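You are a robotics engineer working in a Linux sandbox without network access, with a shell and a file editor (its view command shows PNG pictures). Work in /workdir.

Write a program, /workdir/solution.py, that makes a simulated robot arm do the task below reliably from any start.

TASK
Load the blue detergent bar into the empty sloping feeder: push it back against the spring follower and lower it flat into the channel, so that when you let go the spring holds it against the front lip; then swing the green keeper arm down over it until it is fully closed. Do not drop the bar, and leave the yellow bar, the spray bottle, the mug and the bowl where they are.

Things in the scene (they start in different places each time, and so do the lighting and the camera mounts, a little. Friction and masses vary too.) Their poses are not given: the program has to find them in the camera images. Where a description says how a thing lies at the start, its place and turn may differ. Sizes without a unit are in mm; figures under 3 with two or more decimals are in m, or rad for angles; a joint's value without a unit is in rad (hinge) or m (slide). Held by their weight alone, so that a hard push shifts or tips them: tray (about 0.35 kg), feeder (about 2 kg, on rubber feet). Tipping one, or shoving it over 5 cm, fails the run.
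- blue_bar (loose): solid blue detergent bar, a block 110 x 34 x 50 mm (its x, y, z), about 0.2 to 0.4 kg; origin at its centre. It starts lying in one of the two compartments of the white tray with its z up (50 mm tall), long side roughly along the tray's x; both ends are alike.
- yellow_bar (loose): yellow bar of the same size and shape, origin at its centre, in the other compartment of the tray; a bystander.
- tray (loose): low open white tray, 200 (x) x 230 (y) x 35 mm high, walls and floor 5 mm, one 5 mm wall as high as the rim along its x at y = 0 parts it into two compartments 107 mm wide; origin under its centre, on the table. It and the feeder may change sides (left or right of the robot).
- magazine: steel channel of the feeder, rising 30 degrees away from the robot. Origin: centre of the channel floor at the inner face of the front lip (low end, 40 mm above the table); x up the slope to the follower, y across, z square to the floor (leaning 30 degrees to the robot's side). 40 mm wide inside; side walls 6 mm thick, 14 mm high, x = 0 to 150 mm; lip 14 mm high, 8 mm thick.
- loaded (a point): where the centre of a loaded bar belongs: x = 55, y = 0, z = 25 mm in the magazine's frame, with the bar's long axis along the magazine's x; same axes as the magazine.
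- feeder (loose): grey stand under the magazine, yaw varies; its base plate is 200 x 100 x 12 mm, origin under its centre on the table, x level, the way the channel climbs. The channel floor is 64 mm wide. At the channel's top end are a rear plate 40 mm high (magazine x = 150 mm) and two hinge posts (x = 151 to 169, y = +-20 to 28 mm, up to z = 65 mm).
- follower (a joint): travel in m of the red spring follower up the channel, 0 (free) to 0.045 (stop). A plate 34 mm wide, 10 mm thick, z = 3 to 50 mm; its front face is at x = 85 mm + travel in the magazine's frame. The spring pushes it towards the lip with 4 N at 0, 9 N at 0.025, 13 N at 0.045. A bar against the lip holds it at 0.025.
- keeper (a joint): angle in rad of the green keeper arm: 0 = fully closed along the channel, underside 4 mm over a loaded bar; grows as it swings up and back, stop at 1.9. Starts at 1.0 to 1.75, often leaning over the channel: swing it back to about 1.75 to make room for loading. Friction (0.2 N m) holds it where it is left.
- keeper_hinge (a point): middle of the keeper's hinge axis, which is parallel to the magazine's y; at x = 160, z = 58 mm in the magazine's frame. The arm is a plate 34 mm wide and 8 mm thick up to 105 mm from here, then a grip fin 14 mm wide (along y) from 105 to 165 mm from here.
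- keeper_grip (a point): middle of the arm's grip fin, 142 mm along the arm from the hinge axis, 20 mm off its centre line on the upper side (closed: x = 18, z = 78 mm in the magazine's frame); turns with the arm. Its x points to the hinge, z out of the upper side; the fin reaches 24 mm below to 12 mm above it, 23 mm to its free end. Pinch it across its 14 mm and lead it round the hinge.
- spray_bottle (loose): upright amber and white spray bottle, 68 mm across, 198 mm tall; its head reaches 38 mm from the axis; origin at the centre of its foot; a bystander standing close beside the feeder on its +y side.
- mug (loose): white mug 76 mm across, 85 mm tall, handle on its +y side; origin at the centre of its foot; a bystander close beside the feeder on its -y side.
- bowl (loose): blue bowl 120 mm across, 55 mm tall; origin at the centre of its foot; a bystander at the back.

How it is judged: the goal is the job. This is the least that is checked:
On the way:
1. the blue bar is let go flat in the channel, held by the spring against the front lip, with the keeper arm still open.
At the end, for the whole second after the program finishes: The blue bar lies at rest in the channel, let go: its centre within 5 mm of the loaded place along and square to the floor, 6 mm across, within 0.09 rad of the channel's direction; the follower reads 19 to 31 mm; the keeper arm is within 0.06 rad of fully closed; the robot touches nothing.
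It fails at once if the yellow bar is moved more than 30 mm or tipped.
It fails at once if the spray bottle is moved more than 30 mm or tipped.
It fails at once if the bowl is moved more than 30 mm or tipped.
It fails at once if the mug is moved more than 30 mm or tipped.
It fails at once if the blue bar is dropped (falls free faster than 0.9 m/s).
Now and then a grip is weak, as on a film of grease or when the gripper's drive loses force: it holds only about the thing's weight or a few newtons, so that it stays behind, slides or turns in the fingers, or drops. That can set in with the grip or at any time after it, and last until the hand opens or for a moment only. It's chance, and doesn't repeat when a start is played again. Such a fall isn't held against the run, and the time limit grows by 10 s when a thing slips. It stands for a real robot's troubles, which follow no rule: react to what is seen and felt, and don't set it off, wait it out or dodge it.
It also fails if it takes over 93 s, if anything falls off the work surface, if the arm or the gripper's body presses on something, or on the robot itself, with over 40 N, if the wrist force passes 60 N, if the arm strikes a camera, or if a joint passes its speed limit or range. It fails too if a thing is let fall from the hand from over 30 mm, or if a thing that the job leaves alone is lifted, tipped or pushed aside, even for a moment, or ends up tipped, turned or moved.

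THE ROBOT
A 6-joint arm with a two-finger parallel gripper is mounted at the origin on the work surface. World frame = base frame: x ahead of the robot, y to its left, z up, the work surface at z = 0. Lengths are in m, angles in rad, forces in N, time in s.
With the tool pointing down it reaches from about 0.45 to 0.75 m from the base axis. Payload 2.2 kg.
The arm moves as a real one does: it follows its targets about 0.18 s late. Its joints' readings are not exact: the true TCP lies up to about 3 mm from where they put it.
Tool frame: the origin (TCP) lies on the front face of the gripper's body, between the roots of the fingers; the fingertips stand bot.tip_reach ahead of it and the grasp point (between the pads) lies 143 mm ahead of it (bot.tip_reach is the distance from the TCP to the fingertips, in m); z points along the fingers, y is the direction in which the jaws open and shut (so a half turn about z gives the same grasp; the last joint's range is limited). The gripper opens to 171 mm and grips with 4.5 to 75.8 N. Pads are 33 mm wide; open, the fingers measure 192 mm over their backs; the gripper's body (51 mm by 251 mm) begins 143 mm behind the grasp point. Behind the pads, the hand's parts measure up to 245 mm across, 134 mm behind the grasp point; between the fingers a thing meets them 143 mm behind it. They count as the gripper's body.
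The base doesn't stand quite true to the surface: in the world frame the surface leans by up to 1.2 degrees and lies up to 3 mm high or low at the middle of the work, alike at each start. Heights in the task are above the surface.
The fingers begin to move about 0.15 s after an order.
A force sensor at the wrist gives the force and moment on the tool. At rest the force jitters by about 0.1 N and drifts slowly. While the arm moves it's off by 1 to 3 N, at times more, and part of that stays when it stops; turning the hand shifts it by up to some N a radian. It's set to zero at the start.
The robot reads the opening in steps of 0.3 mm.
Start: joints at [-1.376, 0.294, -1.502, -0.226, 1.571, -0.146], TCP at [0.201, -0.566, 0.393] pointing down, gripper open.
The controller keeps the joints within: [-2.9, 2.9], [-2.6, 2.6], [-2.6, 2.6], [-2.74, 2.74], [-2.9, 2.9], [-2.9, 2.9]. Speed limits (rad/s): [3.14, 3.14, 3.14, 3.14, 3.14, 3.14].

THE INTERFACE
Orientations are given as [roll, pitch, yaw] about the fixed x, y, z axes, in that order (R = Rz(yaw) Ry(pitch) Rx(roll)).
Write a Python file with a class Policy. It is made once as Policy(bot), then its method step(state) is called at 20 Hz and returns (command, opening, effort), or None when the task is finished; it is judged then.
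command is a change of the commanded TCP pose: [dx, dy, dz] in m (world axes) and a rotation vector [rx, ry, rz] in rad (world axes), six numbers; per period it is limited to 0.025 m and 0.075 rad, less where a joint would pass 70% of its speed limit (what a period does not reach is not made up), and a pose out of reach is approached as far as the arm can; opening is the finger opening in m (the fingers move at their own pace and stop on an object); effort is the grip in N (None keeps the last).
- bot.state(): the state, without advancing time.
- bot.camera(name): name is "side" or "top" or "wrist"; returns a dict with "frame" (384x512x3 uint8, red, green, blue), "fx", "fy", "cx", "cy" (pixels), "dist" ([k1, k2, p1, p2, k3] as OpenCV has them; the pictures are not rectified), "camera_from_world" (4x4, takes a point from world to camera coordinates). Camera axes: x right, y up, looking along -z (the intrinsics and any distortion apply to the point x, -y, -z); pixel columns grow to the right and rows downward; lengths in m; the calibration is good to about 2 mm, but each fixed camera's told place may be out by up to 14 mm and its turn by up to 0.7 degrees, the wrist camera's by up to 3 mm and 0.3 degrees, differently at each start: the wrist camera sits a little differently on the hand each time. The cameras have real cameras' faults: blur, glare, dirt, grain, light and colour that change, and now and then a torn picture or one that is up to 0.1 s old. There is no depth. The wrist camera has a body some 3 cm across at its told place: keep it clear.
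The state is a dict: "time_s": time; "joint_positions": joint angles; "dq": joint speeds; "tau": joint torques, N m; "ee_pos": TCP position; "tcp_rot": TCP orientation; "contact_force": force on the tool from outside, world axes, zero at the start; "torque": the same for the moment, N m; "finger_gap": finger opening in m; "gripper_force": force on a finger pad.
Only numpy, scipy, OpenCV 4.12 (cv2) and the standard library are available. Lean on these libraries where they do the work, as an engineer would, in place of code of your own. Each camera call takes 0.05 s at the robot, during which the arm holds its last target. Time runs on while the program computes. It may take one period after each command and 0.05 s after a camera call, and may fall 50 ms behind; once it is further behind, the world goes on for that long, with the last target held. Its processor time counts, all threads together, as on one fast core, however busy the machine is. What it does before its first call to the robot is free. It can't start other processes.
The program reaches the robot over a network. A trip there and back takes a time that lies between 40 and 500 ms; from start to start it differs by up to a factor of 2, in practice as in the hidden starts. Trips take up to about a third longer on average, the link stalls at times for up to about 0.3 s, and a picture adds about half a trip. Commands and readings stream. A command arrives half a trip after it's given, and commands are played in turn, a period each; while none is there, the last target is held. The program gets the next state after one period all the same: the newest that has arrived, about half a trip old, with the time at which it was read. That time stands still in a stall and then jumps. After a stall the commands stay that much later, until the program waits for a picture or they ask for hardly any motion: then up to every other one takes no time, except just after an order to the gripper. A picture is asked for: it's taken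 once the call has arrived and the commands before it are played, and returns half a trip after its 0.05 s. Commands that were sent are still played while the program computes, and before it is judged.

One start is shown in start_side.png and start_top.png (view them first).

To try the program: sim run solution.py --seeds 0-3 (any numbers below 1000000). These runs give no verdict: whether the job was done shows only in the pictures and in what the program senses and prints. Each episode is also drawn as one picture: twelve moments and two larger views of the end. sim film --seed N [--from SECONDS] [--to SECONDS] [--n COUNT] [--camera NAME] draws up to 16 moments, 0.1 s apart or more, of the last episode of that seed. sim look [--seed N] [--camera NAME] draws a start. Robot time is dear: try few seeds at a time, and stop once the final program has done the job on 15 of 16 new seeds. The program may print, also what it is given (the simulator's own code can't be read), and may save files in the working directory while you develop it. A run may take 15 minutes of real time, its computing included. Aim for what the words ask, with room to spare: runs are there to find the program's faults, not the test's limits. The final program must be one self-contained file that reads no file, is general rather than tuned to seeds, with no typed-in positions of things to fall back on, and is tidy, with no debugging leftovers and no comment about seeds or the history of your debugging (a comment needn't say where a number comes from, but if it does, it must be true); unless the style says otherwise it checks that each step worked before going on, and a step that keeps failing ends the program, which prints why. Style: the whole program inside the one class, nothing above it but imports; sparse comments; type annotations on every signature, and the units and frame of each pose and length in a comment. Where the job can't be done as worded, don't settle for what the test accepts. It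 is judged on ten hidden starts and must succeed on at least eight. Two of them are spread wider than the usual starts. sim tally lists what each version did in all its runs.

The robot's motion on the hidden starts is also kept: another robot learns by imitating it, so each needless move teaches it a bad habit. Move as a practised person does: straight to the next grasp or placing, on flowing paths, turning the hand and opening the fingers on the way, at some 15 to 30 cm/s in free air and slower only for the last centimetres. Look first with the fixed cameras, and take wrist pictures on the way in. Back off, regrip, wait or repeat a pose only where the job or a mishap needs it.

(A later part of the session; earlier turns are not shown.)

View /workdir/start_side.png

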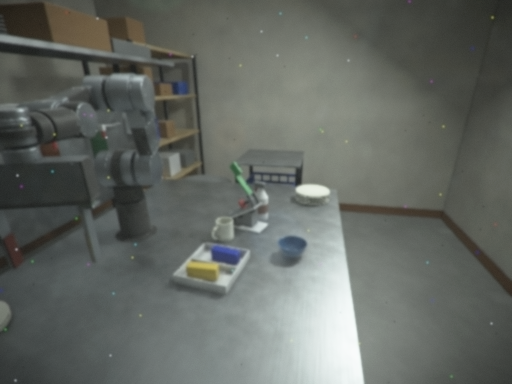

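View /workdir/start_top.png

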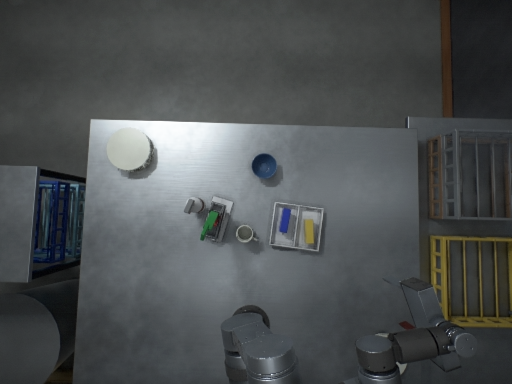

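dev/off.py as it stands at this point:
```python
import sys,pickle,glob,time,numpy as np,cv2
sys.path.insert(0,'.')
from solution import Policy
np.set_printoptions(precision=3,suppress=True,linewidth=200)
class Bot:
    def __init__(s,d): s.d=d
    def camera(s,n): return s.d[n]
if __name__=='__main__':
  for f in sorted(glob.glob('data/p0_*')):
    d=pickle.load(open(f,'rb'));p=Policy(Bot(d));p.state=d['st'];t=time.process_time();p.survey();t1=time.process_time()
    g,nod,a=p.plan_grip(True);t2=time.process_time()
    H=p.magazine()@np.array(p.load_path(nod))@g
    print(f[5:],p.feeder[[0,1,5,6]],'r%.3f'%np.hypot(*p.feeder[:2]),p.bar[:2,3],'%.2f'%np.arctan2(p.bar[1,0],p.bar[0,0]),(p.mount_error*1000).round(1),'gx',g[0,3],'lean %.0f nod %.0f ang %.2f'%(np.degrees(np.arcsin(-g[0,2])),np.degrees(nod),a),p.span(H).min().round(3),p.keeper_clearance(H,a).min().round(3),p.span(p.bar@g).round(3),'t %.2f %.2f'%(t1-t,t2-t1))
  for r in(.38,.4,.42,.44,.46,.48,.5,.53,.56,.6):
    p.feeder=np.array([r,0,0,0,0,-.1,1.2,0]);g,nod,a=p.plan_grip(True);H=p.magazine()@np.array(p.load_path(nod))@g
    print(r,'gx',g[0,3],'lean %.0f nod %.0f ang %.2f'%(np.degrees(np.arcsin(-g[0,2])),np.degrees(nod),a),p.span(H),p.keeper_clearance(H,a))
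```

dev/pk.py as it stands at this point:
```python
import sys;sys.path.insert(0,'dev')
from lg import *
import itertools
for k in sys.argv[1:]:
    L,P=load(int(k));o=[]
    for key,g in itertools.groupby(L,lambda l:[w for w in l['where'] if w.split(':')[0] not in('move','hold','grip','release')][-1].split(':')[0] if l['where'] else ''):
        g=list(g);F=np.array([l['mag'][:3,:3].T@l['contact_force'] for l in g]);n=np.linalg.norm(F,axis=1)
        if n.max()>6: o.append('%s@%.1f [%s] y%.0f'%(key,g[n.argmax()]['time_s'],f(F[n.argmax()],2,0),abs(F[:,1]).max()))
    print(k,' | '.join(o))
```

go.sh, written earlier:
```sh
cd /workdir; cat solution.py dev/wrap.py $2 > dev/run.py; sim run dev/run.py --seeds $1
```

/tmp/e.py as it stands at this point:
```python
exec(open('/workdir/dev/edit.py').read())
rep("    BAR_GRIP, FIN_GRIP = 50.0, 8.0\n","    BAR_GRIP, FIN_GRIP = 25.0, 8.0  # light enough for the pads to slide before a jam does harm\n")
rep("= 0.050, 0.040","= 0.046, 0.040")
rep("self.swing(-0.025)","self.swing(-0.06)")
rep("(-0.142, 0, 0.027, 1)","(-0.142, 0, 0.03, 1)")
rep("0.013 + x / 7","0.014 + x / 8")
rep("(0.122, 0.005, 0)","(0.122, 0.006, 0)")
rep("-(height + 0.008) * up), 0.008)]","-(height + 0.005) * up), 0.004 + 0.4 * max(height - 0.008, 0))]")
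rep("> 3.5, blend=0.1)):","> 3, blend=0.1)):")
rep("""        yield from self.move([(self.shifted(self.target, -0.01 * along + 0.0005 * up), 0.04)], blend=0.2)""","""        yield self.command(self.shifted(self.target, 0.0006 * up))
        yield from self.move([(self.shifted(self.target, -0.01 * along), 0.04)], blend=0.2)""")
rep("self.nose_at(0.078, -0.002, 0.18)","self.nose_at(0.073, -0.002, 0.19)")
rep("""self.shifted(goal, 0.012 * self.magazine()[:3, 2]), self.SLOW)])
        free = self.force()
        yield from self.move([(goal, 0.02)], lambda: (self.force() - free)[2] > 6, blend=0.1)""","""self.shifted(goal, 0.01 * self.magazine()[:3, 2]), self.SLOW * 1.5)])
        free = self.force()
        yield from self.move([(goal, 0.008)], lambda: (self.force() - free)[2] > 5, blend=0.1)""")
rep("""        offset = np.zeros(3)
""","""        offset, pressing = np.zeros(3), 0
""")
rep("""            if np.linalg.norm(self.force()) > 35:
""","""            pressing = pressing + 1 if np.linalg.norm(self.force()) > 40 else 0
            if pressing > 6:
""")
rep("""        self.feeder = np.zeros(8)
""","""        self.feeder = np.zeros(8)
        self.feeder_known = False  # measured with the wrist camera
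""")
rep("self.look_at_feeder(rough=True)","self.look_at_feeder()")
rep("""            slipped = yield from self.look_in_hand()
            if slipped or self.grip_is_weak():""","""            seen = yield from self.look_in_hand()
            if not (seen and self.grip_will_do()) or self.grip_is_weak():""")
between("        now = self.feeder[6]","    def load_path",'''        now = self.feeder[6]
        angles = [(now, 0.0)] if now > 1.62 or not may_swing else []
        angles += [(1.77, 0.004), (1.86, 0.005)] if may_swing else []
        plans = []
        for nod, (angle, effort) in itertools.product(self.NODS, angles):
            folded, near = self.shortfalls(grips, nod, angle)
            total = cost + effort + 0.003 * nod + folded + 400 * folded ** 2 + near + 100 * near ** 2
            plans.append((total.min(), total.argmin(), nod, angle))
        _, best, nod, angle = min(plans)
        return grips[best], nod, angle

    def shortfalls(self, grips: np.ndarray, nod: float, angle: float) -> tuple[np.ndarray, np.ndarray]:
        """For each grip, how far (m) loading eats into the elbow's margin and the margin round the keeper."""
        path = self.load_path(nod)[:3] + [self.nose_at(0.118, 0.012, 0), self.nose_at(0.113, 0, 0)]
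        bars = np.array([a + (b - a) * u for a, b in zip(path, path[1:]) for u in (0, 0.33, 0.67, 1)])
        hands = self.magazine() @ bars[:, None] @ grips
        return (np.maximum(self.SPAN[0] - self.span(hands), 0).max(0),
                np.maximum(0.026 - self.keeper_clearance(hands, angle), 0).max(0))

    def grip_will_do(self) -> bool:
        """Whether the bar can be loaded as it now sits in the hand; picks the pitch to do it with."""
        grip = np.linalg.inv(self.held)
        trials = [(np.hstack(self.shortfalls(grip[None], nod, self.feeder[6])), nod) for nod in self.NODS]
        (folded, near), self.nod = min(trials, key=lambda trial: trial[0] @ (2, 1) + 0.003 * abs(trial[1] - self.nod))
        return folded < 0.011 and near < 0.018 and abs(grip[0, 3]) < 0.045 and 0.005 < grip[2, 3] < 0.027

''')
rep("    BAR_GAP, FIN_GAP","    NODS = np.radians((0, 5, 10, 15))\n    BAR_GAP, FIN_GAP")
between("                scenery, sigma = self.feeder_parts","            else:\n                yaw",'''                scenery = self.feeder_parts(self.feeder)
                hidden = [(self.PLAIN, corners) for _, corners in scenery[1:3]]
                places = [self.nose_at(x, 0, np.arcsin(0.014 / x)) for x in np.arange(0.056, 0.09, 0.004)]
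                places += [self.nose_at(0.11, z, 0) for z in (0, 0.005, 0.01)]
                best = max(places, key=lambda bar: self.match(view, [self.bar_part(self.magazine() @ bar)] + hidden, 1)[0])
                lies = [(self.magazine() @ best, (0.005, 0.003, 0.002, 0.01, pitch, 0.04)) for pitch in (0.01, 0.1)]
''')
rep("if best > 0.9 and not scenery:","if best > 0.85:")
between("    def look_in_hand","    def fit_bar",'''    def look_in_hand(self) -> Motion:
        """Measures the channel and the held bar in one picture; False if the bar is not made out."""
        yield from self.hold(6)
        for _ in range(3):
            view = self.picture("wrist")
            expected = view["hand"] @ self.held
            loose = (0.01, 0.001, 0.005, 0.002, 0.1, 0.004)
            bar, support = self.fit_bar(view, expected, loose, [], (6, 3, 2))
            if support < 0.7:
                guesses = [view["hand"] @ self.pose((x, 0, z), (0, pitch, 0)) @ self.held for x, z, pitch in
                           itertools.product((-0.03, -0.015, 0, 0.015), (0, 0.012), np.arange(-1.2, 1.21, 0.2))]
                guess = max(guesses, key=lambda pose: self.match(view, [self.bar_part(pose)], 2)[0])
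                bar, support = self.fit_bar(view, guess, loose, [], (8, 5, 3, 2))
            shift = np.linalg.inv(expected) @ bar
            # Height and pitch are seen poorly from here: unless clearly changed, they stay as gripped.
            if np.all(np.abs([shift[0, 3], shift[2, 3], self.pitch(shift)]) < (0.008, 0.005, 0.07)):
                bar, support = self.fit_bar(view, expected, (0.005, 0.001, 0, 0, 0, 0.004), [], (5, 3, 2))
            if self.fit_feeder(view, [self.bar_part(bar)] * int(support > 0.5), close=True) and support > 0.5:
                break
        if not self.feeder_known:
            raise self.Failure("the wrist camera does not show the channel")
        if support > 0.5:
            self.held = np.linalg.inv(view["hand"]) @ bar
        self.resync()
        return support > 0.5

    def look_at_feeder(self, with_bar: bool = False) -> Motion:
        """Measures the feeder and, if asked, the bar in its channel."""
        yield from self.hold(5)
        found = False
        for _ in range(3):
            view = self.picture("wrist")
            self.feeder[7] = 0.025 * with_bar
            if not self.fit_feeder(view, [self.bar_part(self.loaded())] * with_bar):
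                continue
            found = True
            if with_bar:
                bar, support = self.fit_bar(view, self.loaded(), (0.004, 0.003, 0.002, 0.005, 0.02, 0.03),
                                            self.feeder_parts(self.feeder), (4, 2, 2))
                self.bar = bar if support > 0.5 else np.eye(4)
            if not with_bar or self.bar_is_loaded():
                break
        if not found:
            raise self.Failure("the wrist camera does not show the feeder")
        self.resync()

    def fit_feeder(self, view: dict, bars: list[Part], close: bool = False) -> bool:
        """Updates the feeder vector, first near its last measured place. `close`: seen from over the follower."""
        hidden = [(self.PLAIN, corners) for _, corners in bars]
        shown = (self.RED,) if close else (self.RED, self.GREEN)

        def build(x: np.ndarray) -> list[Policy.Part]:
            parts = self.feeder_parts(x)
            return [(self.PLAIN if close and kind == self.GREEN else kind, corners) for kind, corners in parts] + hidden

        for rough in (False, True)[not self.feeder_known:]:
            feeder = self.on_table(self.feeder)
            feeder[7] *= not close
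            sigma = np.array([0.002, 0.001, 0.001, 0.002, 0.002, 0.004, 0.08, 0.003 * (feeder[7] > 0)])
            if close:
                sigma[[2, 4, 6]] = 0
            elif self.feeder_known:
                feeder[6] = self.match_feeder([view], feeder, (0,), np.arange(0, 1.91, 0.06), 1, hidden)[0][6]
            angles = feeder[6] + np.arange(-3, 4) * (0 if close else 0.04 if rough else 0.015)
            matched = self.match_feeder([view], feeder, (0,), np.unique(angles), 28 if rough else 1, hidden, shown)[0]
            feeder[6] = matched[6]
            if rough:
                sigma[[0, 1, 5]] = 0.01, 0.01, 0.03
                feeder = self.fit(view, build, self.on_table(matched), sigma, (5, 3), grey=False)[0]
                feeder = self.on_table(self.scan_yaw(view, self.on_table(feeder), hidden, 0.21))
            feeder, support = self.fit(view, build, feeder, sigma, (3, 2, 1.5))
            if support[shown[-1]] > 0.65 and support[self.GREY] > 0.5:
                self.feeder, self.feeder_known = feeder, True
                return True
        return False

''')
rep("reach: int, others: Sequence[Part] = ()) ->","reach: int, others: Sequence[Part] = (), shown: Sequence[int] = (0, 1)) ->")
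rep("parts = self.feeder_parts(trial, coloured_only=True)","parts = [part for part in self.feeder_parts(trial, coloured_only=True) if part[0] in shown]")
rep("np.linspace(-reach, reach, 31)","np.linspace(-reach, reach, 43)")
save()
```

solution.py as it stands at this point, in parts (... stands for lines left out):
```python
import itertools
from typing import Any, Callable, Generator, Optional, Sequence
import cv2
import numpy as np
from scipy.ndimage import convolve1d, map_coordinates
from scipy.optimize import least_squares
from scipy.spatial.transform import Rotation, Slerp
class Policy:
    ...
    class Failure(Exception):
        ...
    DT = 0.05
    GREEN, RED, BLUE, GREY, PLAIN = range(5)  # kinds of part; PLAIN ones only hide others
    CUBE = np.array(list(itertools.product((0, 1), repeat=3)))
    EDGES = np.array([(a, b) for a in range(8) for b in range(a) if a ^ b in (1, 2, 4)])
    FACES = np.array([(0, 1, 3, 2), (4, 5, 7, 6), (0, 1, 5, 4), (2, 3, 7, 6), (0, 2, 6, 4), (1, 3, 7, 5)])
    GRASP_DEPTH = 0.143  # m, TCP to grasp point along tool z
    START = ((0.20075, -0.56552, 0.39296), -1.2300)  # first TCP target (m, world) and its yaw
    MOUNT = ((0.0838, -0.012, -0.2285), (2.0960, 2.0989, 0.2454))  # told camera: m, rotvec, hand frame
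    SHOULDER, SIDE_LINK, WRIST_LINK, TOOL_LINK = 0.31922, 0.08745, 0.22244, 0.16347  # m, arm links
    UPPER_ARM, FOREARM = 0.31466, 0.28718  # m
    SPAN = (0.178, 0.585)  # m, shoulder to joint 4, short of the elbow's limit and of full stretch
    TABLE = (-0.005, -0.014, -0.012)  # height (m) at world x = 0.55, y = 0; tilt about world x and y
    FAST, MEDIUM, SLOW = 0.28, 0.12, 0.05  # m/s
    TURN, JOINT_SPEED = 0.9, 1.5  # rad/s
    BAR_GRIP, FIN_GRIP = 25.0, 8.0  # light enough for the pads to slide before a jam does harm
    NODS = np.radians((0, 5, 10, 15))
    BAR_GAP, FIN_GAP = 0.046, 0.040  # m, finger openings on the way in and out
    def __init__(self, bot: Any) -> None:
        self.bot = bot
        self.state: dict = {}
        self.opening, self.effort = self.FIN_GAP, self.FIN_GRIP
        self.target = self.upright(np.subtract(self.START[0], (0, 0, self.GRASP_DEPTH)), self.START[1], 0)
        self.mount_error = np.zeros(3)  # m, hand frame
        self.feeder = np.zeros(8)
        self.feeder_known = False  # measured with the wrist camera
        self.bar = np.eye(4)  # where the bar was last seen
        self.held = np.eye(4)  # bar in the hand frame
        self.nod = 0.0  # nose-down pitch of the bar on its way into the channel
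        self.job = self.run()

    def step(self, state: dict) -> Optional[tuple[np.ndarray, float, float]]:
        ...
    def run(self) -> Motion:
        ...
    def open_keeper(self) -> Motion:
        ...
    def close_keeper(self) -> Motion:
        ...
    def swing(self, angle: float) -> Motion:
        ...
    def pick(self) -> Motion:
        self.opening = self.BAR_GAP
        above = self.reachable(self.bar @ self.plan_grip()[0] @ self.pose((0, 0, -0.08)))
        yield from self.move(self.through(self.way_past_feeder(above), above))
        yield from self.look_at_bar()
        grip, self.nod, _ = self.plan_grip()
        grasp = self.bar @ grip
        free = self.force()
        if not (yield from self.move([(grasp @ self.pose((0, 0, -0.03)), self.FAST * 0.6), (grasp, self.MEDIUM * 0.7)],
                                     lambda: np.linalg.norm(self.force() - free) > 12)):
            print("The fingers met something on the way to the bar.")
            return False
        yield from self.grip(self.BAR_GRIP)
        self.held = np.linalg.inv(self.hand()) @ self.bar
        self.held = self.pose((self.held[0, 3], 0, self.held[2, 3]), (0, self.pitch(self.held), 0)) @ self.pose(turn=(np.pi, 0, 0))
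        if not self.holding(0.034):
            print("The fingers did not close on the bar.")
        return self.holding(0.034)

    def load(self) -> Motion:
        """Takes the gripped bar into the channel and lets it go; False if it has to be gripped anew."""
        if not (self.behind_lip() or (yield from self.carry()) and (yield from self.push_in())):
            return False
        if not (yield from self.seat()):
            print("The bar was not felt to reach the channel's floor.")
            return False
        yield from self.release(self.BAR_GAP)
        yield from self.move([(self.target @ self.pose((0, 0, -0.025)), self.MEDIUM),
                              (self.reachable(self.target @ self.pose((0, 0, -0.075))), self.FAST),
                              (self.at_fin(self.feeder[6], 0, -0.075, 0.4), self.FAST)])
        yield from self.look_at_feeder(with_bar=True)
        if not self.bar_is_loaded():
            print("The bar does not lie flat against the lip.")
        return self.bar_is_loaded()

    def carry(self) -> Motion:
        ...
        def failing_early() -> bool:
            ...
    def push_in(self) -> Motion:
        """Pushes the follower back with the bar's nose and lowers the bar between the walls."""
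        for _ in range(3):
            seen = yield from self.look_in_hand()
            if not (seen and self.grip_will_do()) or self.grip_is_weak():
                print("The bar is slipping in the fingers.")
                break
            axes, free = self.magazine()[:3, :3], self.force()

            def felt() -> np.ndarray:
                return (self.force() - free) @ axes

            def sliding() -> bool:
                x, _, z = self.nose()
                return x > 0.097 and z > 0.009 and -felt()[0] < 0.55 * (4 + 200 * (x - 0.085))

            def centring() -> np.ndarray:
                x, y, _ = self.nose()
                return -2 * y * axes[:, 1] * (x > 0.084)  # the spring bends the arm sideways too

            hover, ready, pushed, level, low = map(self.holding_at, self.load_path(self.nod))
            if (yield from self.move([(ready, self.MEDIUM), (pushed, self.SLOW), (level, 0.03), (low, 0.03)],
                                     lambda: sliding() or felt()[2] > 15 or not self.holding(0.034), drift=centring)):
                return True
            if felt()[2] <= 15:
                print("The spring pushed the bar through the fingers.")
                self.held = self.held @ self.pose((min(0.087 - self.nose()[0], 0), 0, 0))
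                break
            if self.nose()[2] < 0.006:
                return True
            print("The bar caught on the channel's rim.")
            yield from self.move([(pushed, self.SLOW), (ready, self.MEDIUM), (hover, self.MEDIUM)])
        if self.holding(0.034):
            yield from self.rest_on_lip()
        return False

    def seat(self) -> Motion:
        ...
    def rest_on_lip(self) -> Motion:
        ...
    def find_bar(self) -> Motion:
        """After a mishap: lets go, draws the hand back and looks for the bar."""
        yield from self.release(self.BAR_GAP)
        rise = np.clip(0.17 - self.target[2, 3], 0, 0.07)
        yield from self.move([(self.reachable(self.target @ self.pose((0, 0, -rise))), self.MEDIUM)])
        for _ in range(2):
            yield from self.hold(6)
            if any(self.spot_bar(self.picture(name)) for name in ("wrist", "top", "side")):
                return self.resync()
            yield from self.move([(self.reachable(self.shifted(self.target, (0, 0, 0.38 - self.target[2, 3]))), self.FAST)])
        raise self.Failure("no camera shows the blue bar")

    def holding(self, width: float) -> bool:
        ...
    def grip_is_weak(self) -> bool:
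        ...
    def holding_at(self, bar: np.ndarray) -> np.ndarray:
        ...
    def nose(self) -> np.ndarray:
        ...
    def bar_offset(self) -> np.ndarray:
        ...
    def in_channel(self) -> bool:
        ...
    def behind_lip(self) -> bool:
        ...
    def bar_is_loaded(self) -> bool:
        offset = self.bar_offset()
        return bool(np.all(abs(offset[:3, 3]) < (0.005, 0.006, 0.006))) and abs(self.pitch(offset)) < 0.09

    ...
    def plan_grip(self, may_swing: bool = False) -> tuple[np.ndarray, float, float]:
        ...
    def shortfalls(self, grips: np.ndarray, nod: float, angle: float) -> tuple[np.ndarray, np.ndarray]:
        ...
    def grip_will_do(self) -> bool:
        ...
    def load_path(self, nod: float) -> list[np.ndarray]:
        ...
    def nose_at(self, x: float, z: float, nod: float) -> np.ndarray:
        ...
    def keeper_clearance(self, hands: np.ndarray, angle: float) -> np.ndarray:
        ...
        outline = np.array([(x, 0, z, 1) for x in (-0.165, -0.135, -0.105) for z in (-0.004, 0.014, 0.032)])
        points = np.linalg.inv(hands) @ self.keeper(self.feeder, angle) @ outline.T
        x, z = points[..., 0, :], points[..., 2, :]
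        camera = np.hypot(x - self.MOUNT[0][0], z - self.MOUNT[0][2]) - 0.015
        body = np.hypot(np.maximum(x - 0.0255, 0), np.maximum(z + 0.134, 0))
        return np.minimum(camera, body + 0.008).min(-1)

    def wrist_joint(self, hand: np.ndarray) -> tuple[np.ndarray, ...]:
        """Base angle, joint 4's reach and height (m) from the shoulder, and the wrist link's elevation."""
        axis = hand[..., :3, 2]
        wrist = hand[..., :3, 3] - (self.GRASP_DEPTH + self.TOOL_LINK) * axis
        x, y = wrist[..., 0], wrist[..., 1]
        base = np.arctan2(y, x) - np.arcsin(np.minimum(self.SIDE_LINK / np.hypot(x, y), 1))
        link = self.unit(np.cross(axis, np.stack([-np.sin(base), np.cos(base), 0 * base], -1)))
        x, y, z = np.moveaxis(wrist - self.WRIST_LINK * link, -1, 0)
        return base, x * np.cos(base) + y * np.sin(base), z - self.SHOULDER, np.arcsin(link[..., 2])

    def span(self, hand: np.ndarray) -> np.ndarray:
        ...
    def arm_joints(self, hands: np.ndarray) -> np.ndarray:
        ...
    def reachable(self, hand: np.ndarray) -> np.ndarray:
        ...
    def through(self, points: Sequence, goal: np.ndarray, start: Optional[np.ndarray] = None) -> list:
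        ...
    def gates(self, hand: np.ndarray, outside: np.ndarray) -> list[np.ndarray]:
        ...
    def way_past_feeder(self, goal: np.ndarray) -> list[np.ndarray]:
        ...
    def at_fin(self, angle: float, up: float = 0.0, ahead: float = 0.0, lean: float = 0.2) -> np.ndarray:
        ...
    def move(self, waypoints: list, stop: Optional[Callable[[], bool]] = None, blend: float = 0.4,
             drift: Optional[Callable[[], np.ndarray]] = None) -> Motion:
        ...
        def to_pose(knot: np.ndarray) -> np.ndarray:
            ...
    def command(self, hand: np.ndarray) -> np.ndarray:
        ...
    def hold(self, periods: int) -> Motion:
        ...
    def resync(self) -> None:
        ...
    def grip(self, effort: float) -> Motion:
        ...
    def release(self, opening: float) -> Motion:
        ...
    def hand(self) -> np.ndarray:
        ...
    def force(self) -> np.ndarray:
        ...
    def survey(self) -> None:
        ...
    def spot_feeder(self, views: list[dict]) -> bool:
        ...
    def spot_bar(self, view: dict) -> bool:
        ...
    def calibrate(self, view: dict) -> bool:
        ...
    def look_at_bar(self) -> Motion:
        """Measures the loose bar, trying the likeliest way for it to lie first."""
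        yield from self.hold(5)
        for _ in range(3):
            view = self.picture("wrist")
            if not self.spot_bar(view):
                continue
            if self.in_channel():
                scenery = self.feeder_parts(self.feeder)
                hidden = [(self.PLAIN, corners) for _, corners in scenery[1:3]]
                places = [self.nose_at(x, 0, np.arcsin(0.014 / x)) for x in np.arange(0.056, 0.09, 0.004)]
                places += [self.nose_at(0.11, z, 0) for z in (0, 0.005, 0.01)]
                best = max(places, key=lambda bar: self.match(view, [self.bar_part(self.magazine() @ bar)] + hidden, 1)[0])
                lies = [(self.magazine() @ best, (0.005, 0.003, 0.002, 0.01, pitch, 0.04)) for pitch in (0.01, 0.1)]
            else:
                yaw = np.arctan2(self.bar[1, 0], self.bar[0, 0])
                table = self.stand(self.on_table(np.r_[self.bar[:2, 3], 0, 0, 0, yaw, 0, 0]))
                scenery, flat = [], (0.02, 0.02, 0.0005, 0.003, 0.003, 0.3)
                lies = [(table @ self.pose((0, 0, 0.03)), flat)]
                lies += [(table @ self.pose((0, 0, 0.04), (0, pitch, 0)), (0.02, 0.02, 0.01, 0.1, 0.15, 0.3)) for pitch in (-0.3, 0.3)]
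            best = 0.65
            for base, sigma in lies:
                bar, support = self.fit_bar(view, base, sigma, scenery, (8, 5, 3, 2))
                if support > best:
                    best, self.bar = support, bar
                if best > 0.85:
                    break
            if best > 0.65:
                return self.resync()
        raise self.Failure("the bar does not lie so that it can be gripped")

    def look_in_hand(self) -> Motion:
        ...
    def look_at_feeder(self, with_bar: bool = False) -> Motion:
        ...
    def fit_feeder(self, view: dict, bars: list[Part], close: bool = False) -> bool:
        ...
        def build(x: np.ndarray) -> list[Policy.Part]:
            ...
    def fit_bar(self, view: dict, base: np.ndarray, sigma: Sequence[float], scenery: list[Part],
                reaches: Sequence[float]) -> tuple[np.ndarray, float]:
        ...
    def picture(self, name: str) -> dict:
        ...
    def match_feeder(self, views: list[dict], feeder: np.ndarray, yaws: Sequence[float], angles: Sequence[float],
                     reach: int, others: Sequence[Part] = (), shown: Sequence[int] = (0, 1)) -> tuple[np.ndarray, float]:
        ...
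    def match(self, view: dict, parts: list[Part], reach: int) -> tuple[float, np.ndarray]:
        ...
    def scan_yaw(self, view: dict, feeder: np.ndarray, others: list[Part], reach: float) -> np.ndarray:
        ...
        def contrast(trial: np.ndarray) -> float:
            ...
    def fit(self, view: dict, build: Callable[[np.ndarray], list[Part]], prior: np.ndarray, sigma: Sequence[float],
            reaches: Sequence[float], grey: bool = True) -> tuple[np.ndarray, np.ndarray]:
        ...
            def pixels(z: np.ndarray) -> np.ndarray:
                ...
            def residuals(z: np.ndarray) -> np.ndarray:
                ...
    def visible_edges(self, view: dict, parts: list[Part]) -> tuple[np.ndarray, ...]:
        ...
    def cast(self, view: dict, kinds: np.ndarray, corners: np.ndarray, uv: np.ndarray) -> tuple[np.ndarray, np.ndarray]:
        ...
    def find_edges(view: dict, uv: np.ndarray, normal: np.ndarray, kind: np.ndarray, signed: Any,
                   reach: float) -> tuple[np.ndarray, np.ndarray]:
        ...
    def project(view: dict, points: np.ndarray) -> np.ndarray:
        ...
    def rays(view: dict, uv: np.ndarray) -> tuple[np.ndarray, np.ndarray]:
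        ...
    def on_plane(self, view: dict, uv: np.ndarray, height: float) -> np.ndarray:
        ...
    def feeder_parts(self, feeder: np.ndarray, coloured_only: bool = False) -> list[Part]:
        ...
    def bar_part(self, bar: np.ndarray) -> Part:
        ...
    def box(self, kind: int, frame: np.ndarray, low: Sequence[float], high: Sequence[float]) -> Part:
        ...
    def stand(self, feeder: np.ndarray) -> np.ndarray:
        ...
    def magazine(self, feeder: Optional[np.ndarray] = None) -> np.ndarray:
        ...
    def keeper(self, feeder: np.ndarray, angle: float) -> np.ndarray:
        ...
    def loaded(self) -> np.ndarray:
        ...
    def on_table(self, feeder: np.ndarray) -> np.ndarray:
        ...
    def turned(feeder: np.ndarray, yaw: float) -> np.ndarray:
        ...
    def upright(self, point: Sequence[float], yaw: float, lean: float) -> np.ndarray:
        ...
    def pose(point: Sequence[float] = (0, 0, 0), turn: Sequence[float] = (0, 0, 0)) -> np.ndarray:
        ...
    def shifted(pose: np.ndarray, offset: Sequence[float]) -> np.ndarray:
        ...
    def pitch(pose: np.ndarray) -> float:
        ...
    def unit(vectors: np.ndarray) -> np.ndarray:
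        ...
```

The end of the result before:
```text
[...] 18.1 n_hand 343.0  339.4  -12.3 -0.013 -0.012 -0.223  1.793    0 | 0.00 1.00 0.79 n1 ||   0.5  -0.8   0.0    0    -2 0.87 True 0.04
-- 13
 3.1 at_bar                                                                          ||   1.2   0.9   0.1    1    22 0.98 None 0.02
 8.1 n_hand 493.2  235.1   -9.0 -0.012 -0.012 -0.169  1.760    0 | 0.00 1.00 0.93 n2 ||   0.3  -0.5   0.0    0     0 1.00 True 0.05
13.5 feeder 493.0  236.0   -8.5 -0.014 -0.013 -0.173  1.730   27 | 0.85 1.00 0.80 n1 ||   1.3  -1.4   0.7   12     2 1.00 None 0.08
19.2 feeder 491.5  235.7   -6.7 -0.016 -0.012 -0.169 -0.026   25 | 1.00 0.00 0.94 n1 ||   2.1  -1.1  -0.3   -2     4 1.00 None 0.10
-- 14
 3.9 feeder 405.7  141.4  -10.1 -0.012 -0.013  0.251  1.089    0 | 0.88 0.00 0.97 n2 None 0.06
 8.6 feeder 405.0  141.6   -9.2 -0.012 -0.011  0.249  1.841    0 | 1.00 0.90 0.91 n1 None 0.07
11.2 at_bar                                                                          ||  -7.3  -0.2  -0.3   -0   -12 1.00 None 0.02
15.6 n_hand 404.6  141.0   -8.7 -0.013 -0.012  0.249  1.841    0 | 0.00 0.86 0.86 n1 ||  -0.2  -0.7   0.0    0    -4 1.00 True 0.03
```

```bash
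cd /workdir; cat > /tmp/e.py <<'E'
exec(open('/workdir/dev/edit.py').read())
s=s.replace("yield from self.hold(5)","yield from self.hold(6)")
rep("sigma = np.array([0.002, 0.001,","sigma = np.array([0.003, 0.0015,")
rep("(0.005, 0.006, 0.006)","(0.006, 0.006, 0.006)")
rep("if self.nose()[2] < 0.006:","if self.nose()[2] < 0.008:")
rep("""        self.held = np.eye(4)""","""        self.bar_disturbed = False
        self.held = np.eye(4)""")
rep("""        yield from self.release(self.BAR_GAP)
        rise""","""        self.bar_disturbed = True
        yield from self.release(self.BAR_GAP)
        rise""")
between("                scenery, flat = []","            best = 0.65",'''                scenery, resting = [], (0.02, 0.02, 0.003, 0.003, 0.003, 0.3)
                lies = [(table @ self.pose((0, 0, 0.03)), (0.02, 0.02, 0.0005, 0.003, 0.003, 0.3))]
                if self.bar_disturbed:  # upright, on its side, or with one end on the tray's rim
                    lies = [(table @ self.pose((0, 0, 0.028)), resting),
                            (table @ self.pose((0, 0, 0.02), (np.pi / 2, 0, 0)), (0.02, 0.003, 0.02, 0.003, 0.3, 0.003))]
                    lies += [(table @ self.pose((0, 0, 0.045), (0, pitch, 0)), (0.02, 0.02, 0.01, 0.1, 0.15, 0.3))
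                             for pitch in (-0.3, 0.3)]
''')
rep("""        above = self.reachable(self.bar @ self.plan_grip()[0] @ self.pose((0, 0, -0.08)))
        yield from self.move(self.through(self.way_past_feeder(above), above))
        yield from self.look_at_bar()
        grip, self.nod, _ = self.plan_grip()
        grasp = self.bar @ grip
        free = self.force()
        if not (yield from self.move([(grasp @ self.pose((0, 0, -0.03)), self.FAST * 0.6), (grasp, self.MEDIUM * 0.7)],
                                     lambda: np.linalg.norm(self.force() - free) > 12)):
            print("The fingers met something on the way to the bar.")
            return False
""","""        above = self.reachable(self.bar @ self.plan_grip()[0] @ self.pose((0, 0, -0.08)))
        yield from self.move(self.through(self.way_past_feeder(above), above))
        yield from self.look_at_bar()
        if abs(self.bar[2, 1]) > 0.7:
            yield from self.stand_bar_up()
            return False
        grip, self.nod, _ = self.plan_grip()
        if not (yield from self.reach_for(self.bar @ grip)):
            return False
""")
rep('''    def load(self)''','''    def reach_for(self, grasp: np.ndarray) -> Motion:
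        if self.bar_disturbed and not self.in_channel() and self.crowds_feeder(grasp):
            raise self.Failure("the bar lies too close to the feeder and the bottle to be gripped")
        free = self.force()
        clear = yield from self.move([(grasp @ self.pose((0, 0, -0.03)), self.FAST * 0.6), (grasp, self.MEDIUM * 0.7)],
                                     lambda: np.linalg.norm(self.force() - free) > 12)
        if not clear:
            print("The fingers met something on the way to the bar.")
            yield from self.move([(grasp @ self.pose((0, 0, -0.04)), self.MEDIUM)], blend=0.1)
        return clear

    def stand_bar_up(self) -> Motion:
        """Takes a fallen bar by its ends and rolls it past its tipping point onto its narrow side."""
        print("The bar lies on its side.")
        centre, heading = self.bar[:3, 3], np.arctan2(self.bar[1, 0], self.bar[0, 0])
        base = self.wrist_joint(self.target)[0]
        yaw = heading - np.copysign(np.pi / 2, np.sin(heading - base))
        leans = np.linspace(0.66, -0.66, 7)
        roll = np.array([self.upright(centre + (0, 0, 0.03), yaw, lean) for lean in leans])
        grasp, end = self.shifted(roll[0], (0, 0, -0.023)), self.shifted(roll[-1], (0, 0, -0.014))
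        span, joints = self.span(roll), self.arm_joints(roll)
        if span.min() < 0.17 or span.max() > 0.597 or joints[:, 3].min() < -2.65 or any(map(self.crowds_feeder, roll)):
            raise self.Failure("there is no room to stand the fallen bar up")
        self.opening = 0.13
        yield from self.move([(self.shifted(grasp @ self.pose((0, 0, -0.03)), (0, 0, 0.04)), self.FAST)])
        if (yield from self.reach_for(grasp)):
            yield from self.grip(self.BAR_GRIP)
            if self.holding(0.11):
                yield from self.move([(pose, self.MEDIUM) for pose in roll] + [(end, self.SLOW)])
                yield from self.hold(4)
            yield from self.release(0.13)
        yield from self.move([(self.shifted(self.target, (0, 0, 0.06)), self.MEDIUM),
                              (self.reachable(self.upright(centre + (0, 0, 0.11), heading, 0)), self.FAST)])

    def load(self)''')
rep('''    def wrist_joint(''','''    def crowds_feeder(self, hand: np.ndarray) -> bool:
        """Whether the gripper's body or camera is where the keeper and the bottle beside it stand."""
        outline = [(x, y, -0.134, 1) for x in (-0.026, 0.026) for y in np.linspace(-0.125, 0.125, 6)] + [(*self.MOUNT[0], 1)]
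        x, y, z, _ = np.linalg.inv(self.stand(self.feeder)) @ hand @ np.transpose(outline)
        return bool(np.any((abs(x - 0.11) < 0.08) & (abs(y - 0.06) < 0.09) & (z < np.where(y < 0.04, 0.35, 0.205))))

    def wrist_joint(''')
save()
E
python3 /tmp/e.py
cat > dev/t_f.py <<'E'

Dev=Policy
class Policy(Dev):
    def __init__(s,bot):
        super().__init__(bot); s.mode=s.k%4; s.once=True; print('MODE',s.mode)
    def open_keeper(s):
        yield from super().open_keeper()
        if s.mode==0:
            above = s.reachable(s.bar @ s.plan_grip()[0] @ s.pose((0, 0, -0.08)))
            yield from s.move(s.through(s.way_past_feeder(above), above)); yield from s.look_at_bar()
            s.bar[2,3]-=0.006
            yield from s.stand_bar_up(); yield from s.find_bar()
    def step(s,st):
        w=[x.split(':')[0] for x in s.where()]
        if s.once and 'find_bar' in w: s.once=False
        if s.once and 'push_in' in w and 'look_in_hand' not in w and s.state:
            x,y,z=s.nose()
            if s.mode==1 or s.mode==2 and x>.11 and z<.016 or s.mode==3 and x>.11 and z<.024: s.effort=4.5
        return super().step(st)
E
OMP_NUM_THREADS=1 python3 dev/off.py >/dev/null && sh dev/go.sh 30-33 dev/t_f.py; python3 dev/pk.py 19 20 21 22
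```

```text
seed 30: ran (53.05 s, 0.42 s of it while the program computed)
  peaks (forces smoothed over 0.04 s; joint_speed as a share of its limit): {'wrist_N': 19.72, 'joint_speed': 0.45}
  printed:
    log 21
    MODE 1
    2.9 feeder [ 363.2 -327.9   -4.6] [-0.012 -0.013  0.063  1.165  0.   ] [0.89 0.   0.   0.95] True
    7.5 feeder [ 365.8 -327.9   -3.9] [-0.012 -0.013  0.064  1.76   0.   ] [0.96 0.9  0.   0.93] True
    10.4    bar [498.5 162.2  22.2] [ -1.8  -0.6   0.1   0.    0.9 -21.2] 1.0
      held [ 1.3  0.  14.2] lean 0.10 nod 0.09
    15.9    bar [ 325.5 -330.4  120.4] [-1.3 -0.8 -0.5  0.1 24.8 -1.8] 1.0
    15.9    bar [ 325.8 -330.4  121. ] [-0.7 -0.8  0.   0.   0.  -0.9] 1.0
    15.9 feeder [ 365.5 -328.6   -2.6] [-0.013 -0.012  0.063  1.76   0.   ] [0.  1.  0.  0.9] True
    The spring pushed the bar through the fingers.
    21.2    bar [ 368.2 -327.1   77.3] [ 4.4  0.2 -2.2  0.9  0.3  0.2] 0.89
      held [ 1.5  0.  14.1] lean 0.10 nod 0.09
    24.2    bar [ 327.9 -329.8  122.2] [ 2.4 -1.   1.2  0.1 -1.3 -3.4] 0.84
    24.2    bar [ 328.1 -329.8  121. ] [ 2.1 -1.   0.   0.   0.  -3.1] 0.84
    24.2 feeder [ 365.5 -328.7   -2.6] [-0.013 -0.012  0.066  1.76   0.   ] [0.   1.   0.   0.94] True
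    The bar caught on the channel's rim.
      held [ 3.6  1.  13.9] lean 0.10 nod 0.09
    28.4    bar [ 322.1 -329.4  121. ] [-3.8  0.1  2.5 -0.  55.  -0.6] 0.85
    28.4    bar [ 324.5 -329.4  119.5] [-2.4  0.1  0.   0.   0.   0.8] 0.84
    28.4 feeder [ 365.4 -328.5   -2.6] [-0.012 -0.012  0.063  1.76   0.   ] [0.  1.  0.  0.9] True
      seat True [112.5  -0.2   6.9]
    33.6 feeder [ 364.8 -327.9   -4.1] [-0.012 -0.011  0.062  1.762  0.025] [0.91 0.22 0.   0.95] True
    33.6    bar [ 398.9 -323.6   85.7] [  0.2   1.    0.2   0.4  -1.5 -30.9] 0.57
    39.2 feeder [ 362.  -328.5   -3.6] [-0.011 -0.012  0.063  0.069  0.025] [1.   0.   0.   0.84] True
    39.2    bar [ 396.3 -323.6   87.3] [ 1.   1.6  1.  -0.2  4.3 -6.1] 0.86
    The keeper only closed to 0.07 rad.
    43.5 feeder [ 361.3 -328.5   -2. ] [-0.011 -0.011  0.063  0.053  0.025] [1.   0.   0.   0.89] True
    43.5    bar [ 397.4 -323.6   89.3] [  2.7   1.5   0.4  -0.2   2.7 -12.7] 0.79
    The keeper only closed to 0.05 rad.
    47.4 feeder [ 361.3 -328.5   -2.2] [-0.011 -0.01   0.064  0.056  0.025] [0.99 0.   0.   0.88] True
    47.4    bar [ 395.7 -323.7   88.4] [  0.9   1.6   0.8  -0.2   3.3 -10.1] 0.73
    The keeper only closed to 0.06 rad.
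    51.5 feeder [ 361.2 -328.6   -2.1] [-0.011 -0.01   0.064  0.055  0.025] [0.99 0.   0.   0.89] True
    51.5    bar [ 395.6 -323.8   88.4] [  0.9   1.5   0.7  -0.2   3.3 -13.2] 0.79
    The keeper only closed to 0.06 rad.
    Stopped: the keeper would not close.
    q3 -2.54 -1.51
seed 31: ran (40.07 s, 0.19 s of it while the program computed)
  peaks (forces smoothed over 0.04 s; joint_speed as a share of its limit): {'wrist_N': 21.74, 'joint_speed': 0.48}
  printed:
    log 19
    MODE 3
    4.6 feeder [510.5 259.8 -10.8] [-0.015 -0.01  -0.025  1.511  0.   ] [0.96 0.   0.   0.93] True
    8.8 feeder [511.8 259.5  -9.8] [-0.016 -0.012 -0.026  1.788  0.   ] [1.   0.8  0.   0.93] True
    12.2    bar [ 542.  -319.5   29.1] [ 0.6 -2.4 -0.3 -1.9 -1.5  2.1] 0.9
      held [ 0.5  0.  14.1] lean 0.07 nod 0.00
    17.3    bar [475.  261.8 110.7] [ 0.2 -0.4 -0.9 -0.  87.9 -1.3] 0.75
    17.3 feeder [512.7 260.3  -9.1] [-0.013 -0.012 -0.024  1.788  0.   ] [0.   0.76 0.   0.8 ] True
    The spring pushed the bar through the fingers.
    23.4    bar [511.6 261.4  66.9] [ -0.6   0.1  -4.7   0.  -15.3 -15.3] 1.0
      held [ 0.9  0.  14.3] lean 0.07 nod 0.00
    26.3    bar [472.3 262.4 108.4] [ -1.9  -0.5   0.5   0.1 117.2  -1.8] 0.84
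    26.3 feeder [512.7 260.3  -9.1] [-0.013 -0.012 -0.026  1.788  0.   ] [0.   0.81 0.   0.72] True
      seat True [111.8  -0.2   1.1]
    32.9 feeder [512.  259.4  -9.9] [-0.016 -0.012 -0.026  1.789  0.025] [0.88 0.55 0.   0.87] True
    32.9    bar [544.3 259.1  77.4] [-2.6 -0.8 -1.1  0.1  3.6 10. ] 0.97
    38.5 feeder [510.6 259.8  -8.6] [-0.014 -0.014 -0.022 -0.017  0.025] [0.91 0.   0.   0.88] True
    38.5    bar [542.2 258.5  81.5] [ -1.7  -1.8   1.5  -1.4   1.1 -41.2] 0.96
    Done: the bar is loaded and the keeper closed.
    q3 -2.51 -1.40
seed 32: ran (36.2 s, 0.21 s of it while the program computed)
  peaks (forces smoothed over 0.04 s; joint_speed as a share of its limit): {'wrist_N': 14.74, 'joint_speed': 0.42}
  printed:
    log 22
    MODE 2
    4.3 feeder [569.1 187.3  -8.4] [-0.009 -0.014 -0.133  1.107  0.   ] [0.88 0.   0.   0.97] True
    9.0 feeder [570.1 188.5  -6.5] [-0.009 -0.014 -0.133  1.762  0.   ] [0.96 1.   0.   0.93] True
    11.6    bar [ 635.6 -246.7   29.6] [-0.6  0.7  0.1 -0.5  0.2 17. ] 1.0
      held [ 0.9  0.  14.5] lean 0.07 nod 0.00
    16.3    bar [532.1 194.7 114.4] [-1.1 -0.2 -0.1  0.1 -4.6 -8.8] 0.98
    16.3    bar [532.  194.7 114.5] [-1.2 -0.1  0.   0.   0.  -9. ] 0.98
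    16.3 feeder [571.7 186.   -7.4] [-0.011 -0.012 -0.128  1.762  0.   ] [0.   0.76 0.   0.89] True
    The spring pushed the bar through the fingers.
    22.0    bar [599.3 183.3  92.1] [-0.2 -0.1  1.7  0.3 -1.6 -7.9] 0.93
      seat True [110.4   0.7   2.9]
    28.8 feeder [569.5 188.1  -7.1] [-0.007 -0.013 -0.133  1.762  0.025] [0.88 0.89 0.   0.85] True
    28.8    bar [603.5 183.7  82.7] [  0.4  -0.3  -0.1   0.1  -7.  -16.9] 1.0
    34.7 feeder [568.5 185.8  -6.3] [-0.014 -0.015 -0.132 -0.013  0.025] [0.85 0.   0.   0.92] True
    34.7    bar [604.1 182.4  85.9] [ 3.1  0.2  1.  -0.   2.5 23. ] 1.0
    Done: the bar is loaded and the keeper closed.
    q3 -2.39 -1.28
seed 33: ran (59.45 s, 0.22 s of it while the program computed)
  peaks (forces smoothed over 0.04 s; joint_speed as a share of its limit): {'wrist_N': 15.19, 'joint_speed': 0.35}
  printed:
    log 20
    MODE 0
    4.6 feeder [523.7 288.7 -11.7] [-0.011 -0.013 -0.176  1.195  0.   ] [1.   0.   0.   0.96] True
    9.2 feeder [525.8 289.8  -9.7] [-0.007 -0.013 -0.18   1.752  0.   ] [1.   0.9  0.   0.97] True
    12.6    bar [ 485.7 -338.3   29.1] [  0.1   0.2   0.1  -0.1  -0.1 -16.9] 0.98
    The bar lies on its side.
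    24.5    bar [ 481.8 -353.9   23.7] [ -1.3  -6.8  -3.4   0.   -0.4 -12.4] 0.43
    24.5    bar [ 482.8 -346.8   22.2] [-3.   3.1 -0.1 -0.1 -5.7 -0.3] 0.96
    The bar lies on its side.
    36.3    bar [ 480.  -349.3   27.7] [0.5 0.2 0.6 0.1 0.9 7.3] 1.0
    The grip on the bar gave way.
    41.6    bar [ 477.8 -349.3   29.4] [ 0.2  0.   2.4 -0.1 -0.1 17.3] 1.0
      held [ 0.6  0.  14.3] lean 0.07 nod 0.00
    46.9    bar [490.6 295.7 113.1] [  3.9  -0.6   0.8   0.1 -72.4  -7.5] 1.0
    46.9 feeder [527.8 287.9  -9.3] [-0.018 -0.012 -0.176  1.752  0.   ] [0.   1.   0.   0.78] True
      seat True [112.9  -1.5   5.4]
    52.1 feeder [525.8 289.   -9.3] [-0.008 -0.014 -0.178  1.747  0.025] [0.97 0.91 0.   0.87] True
    52.1    bar [557.3 282.8  81.2] [-1.1 -1.   1.6 -0.  19.1 13. ] 1.0
    57.9 feeder [525.1 286.9 -10.1] [-0.013 -0.013 -0.171  0.007  0.025] [0.98 0.   0.   0.86] True
    57.9    bar [557.7 281.7  80.7] [-0.1 -0.6  1.4 -0.1  2.4 -7.9] 1.0
    Done: the bar is loaded and the keeper closed.
    q3 -2.50 -1.26
seed 30 drawn, picture: /workdir/pics/film_44_30.png
seed 31 drawn, picture: /workdir/pics/film_44_31.png
seed 32 drawn, picture: /workdir/pics/film_44_32.png
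seed 33 drawn, picture: /workdir/pics/film_44_33.png
4 run
19 swing@6.6 [-3  2  7] y4 | carry@14.5 [-5  1 -5] y3 | push_in@19.2 [-13 -1  6] y1 | rest_on_lip@19.3 [-7  1 -2] y2 | carry@25.3 [-1 -1  6] y1 | push_in@28.4 [-14  0  6] y1 | seat@30.2 [-17 -2 15] y2 | load@30.8 [-9  1  3] y2 | swing@37.3 [ 3 -2 12] y4
20 swing@6.9 [-5 -2  9] y2 | stand_bar_up@17.1 [ 0  5  6] y5 | stand_bar_up@28.4 [-1  4  8] y4 | carry@43.5 [ 1  4  6] y4 | look_in_hand@46.7 [-4  1 -5] y1 | push_in@49.0 [-12 -0  4] y2 | seat@49.7 [-14 -2  7] y5 | load@50.3 [ 0  5 -13] y5 | swing@56.5 [ 3 -8 12] y8
21 swing@5.0 [-5  5  7] y5 | push_in@17.0 [-7  1 -0] y2 | rest_on_lip@17.5 [-6  2 -1] y2 | push_in@26.9 [-6  5 16] y5 | push_in@30.6 [-11 -0  4] y2 | seat@31.1 [-10  4 13] y4 | swing@38.1 [ 3  9 18] y9 | swing@42.3 [ 2  6 14] y9 | swing@45.6 [ 2  9 11] y9 | swing@49.7 [ 2  9 11] y9
22 swing@6.2 [-6 -0  9] y3 | push_in@18.2 [-12 -0  4] y1 | rest_on_lip@19.2 [ 4  2 -6] y3 | find_bar@19.7 [ 2 -0  6] y1 | seat@26.7 [-12 -0  9] y5 | load@27.1 [ 3  4 -11] y4 | swing@33.4 [ 4 -5 12] y5
```

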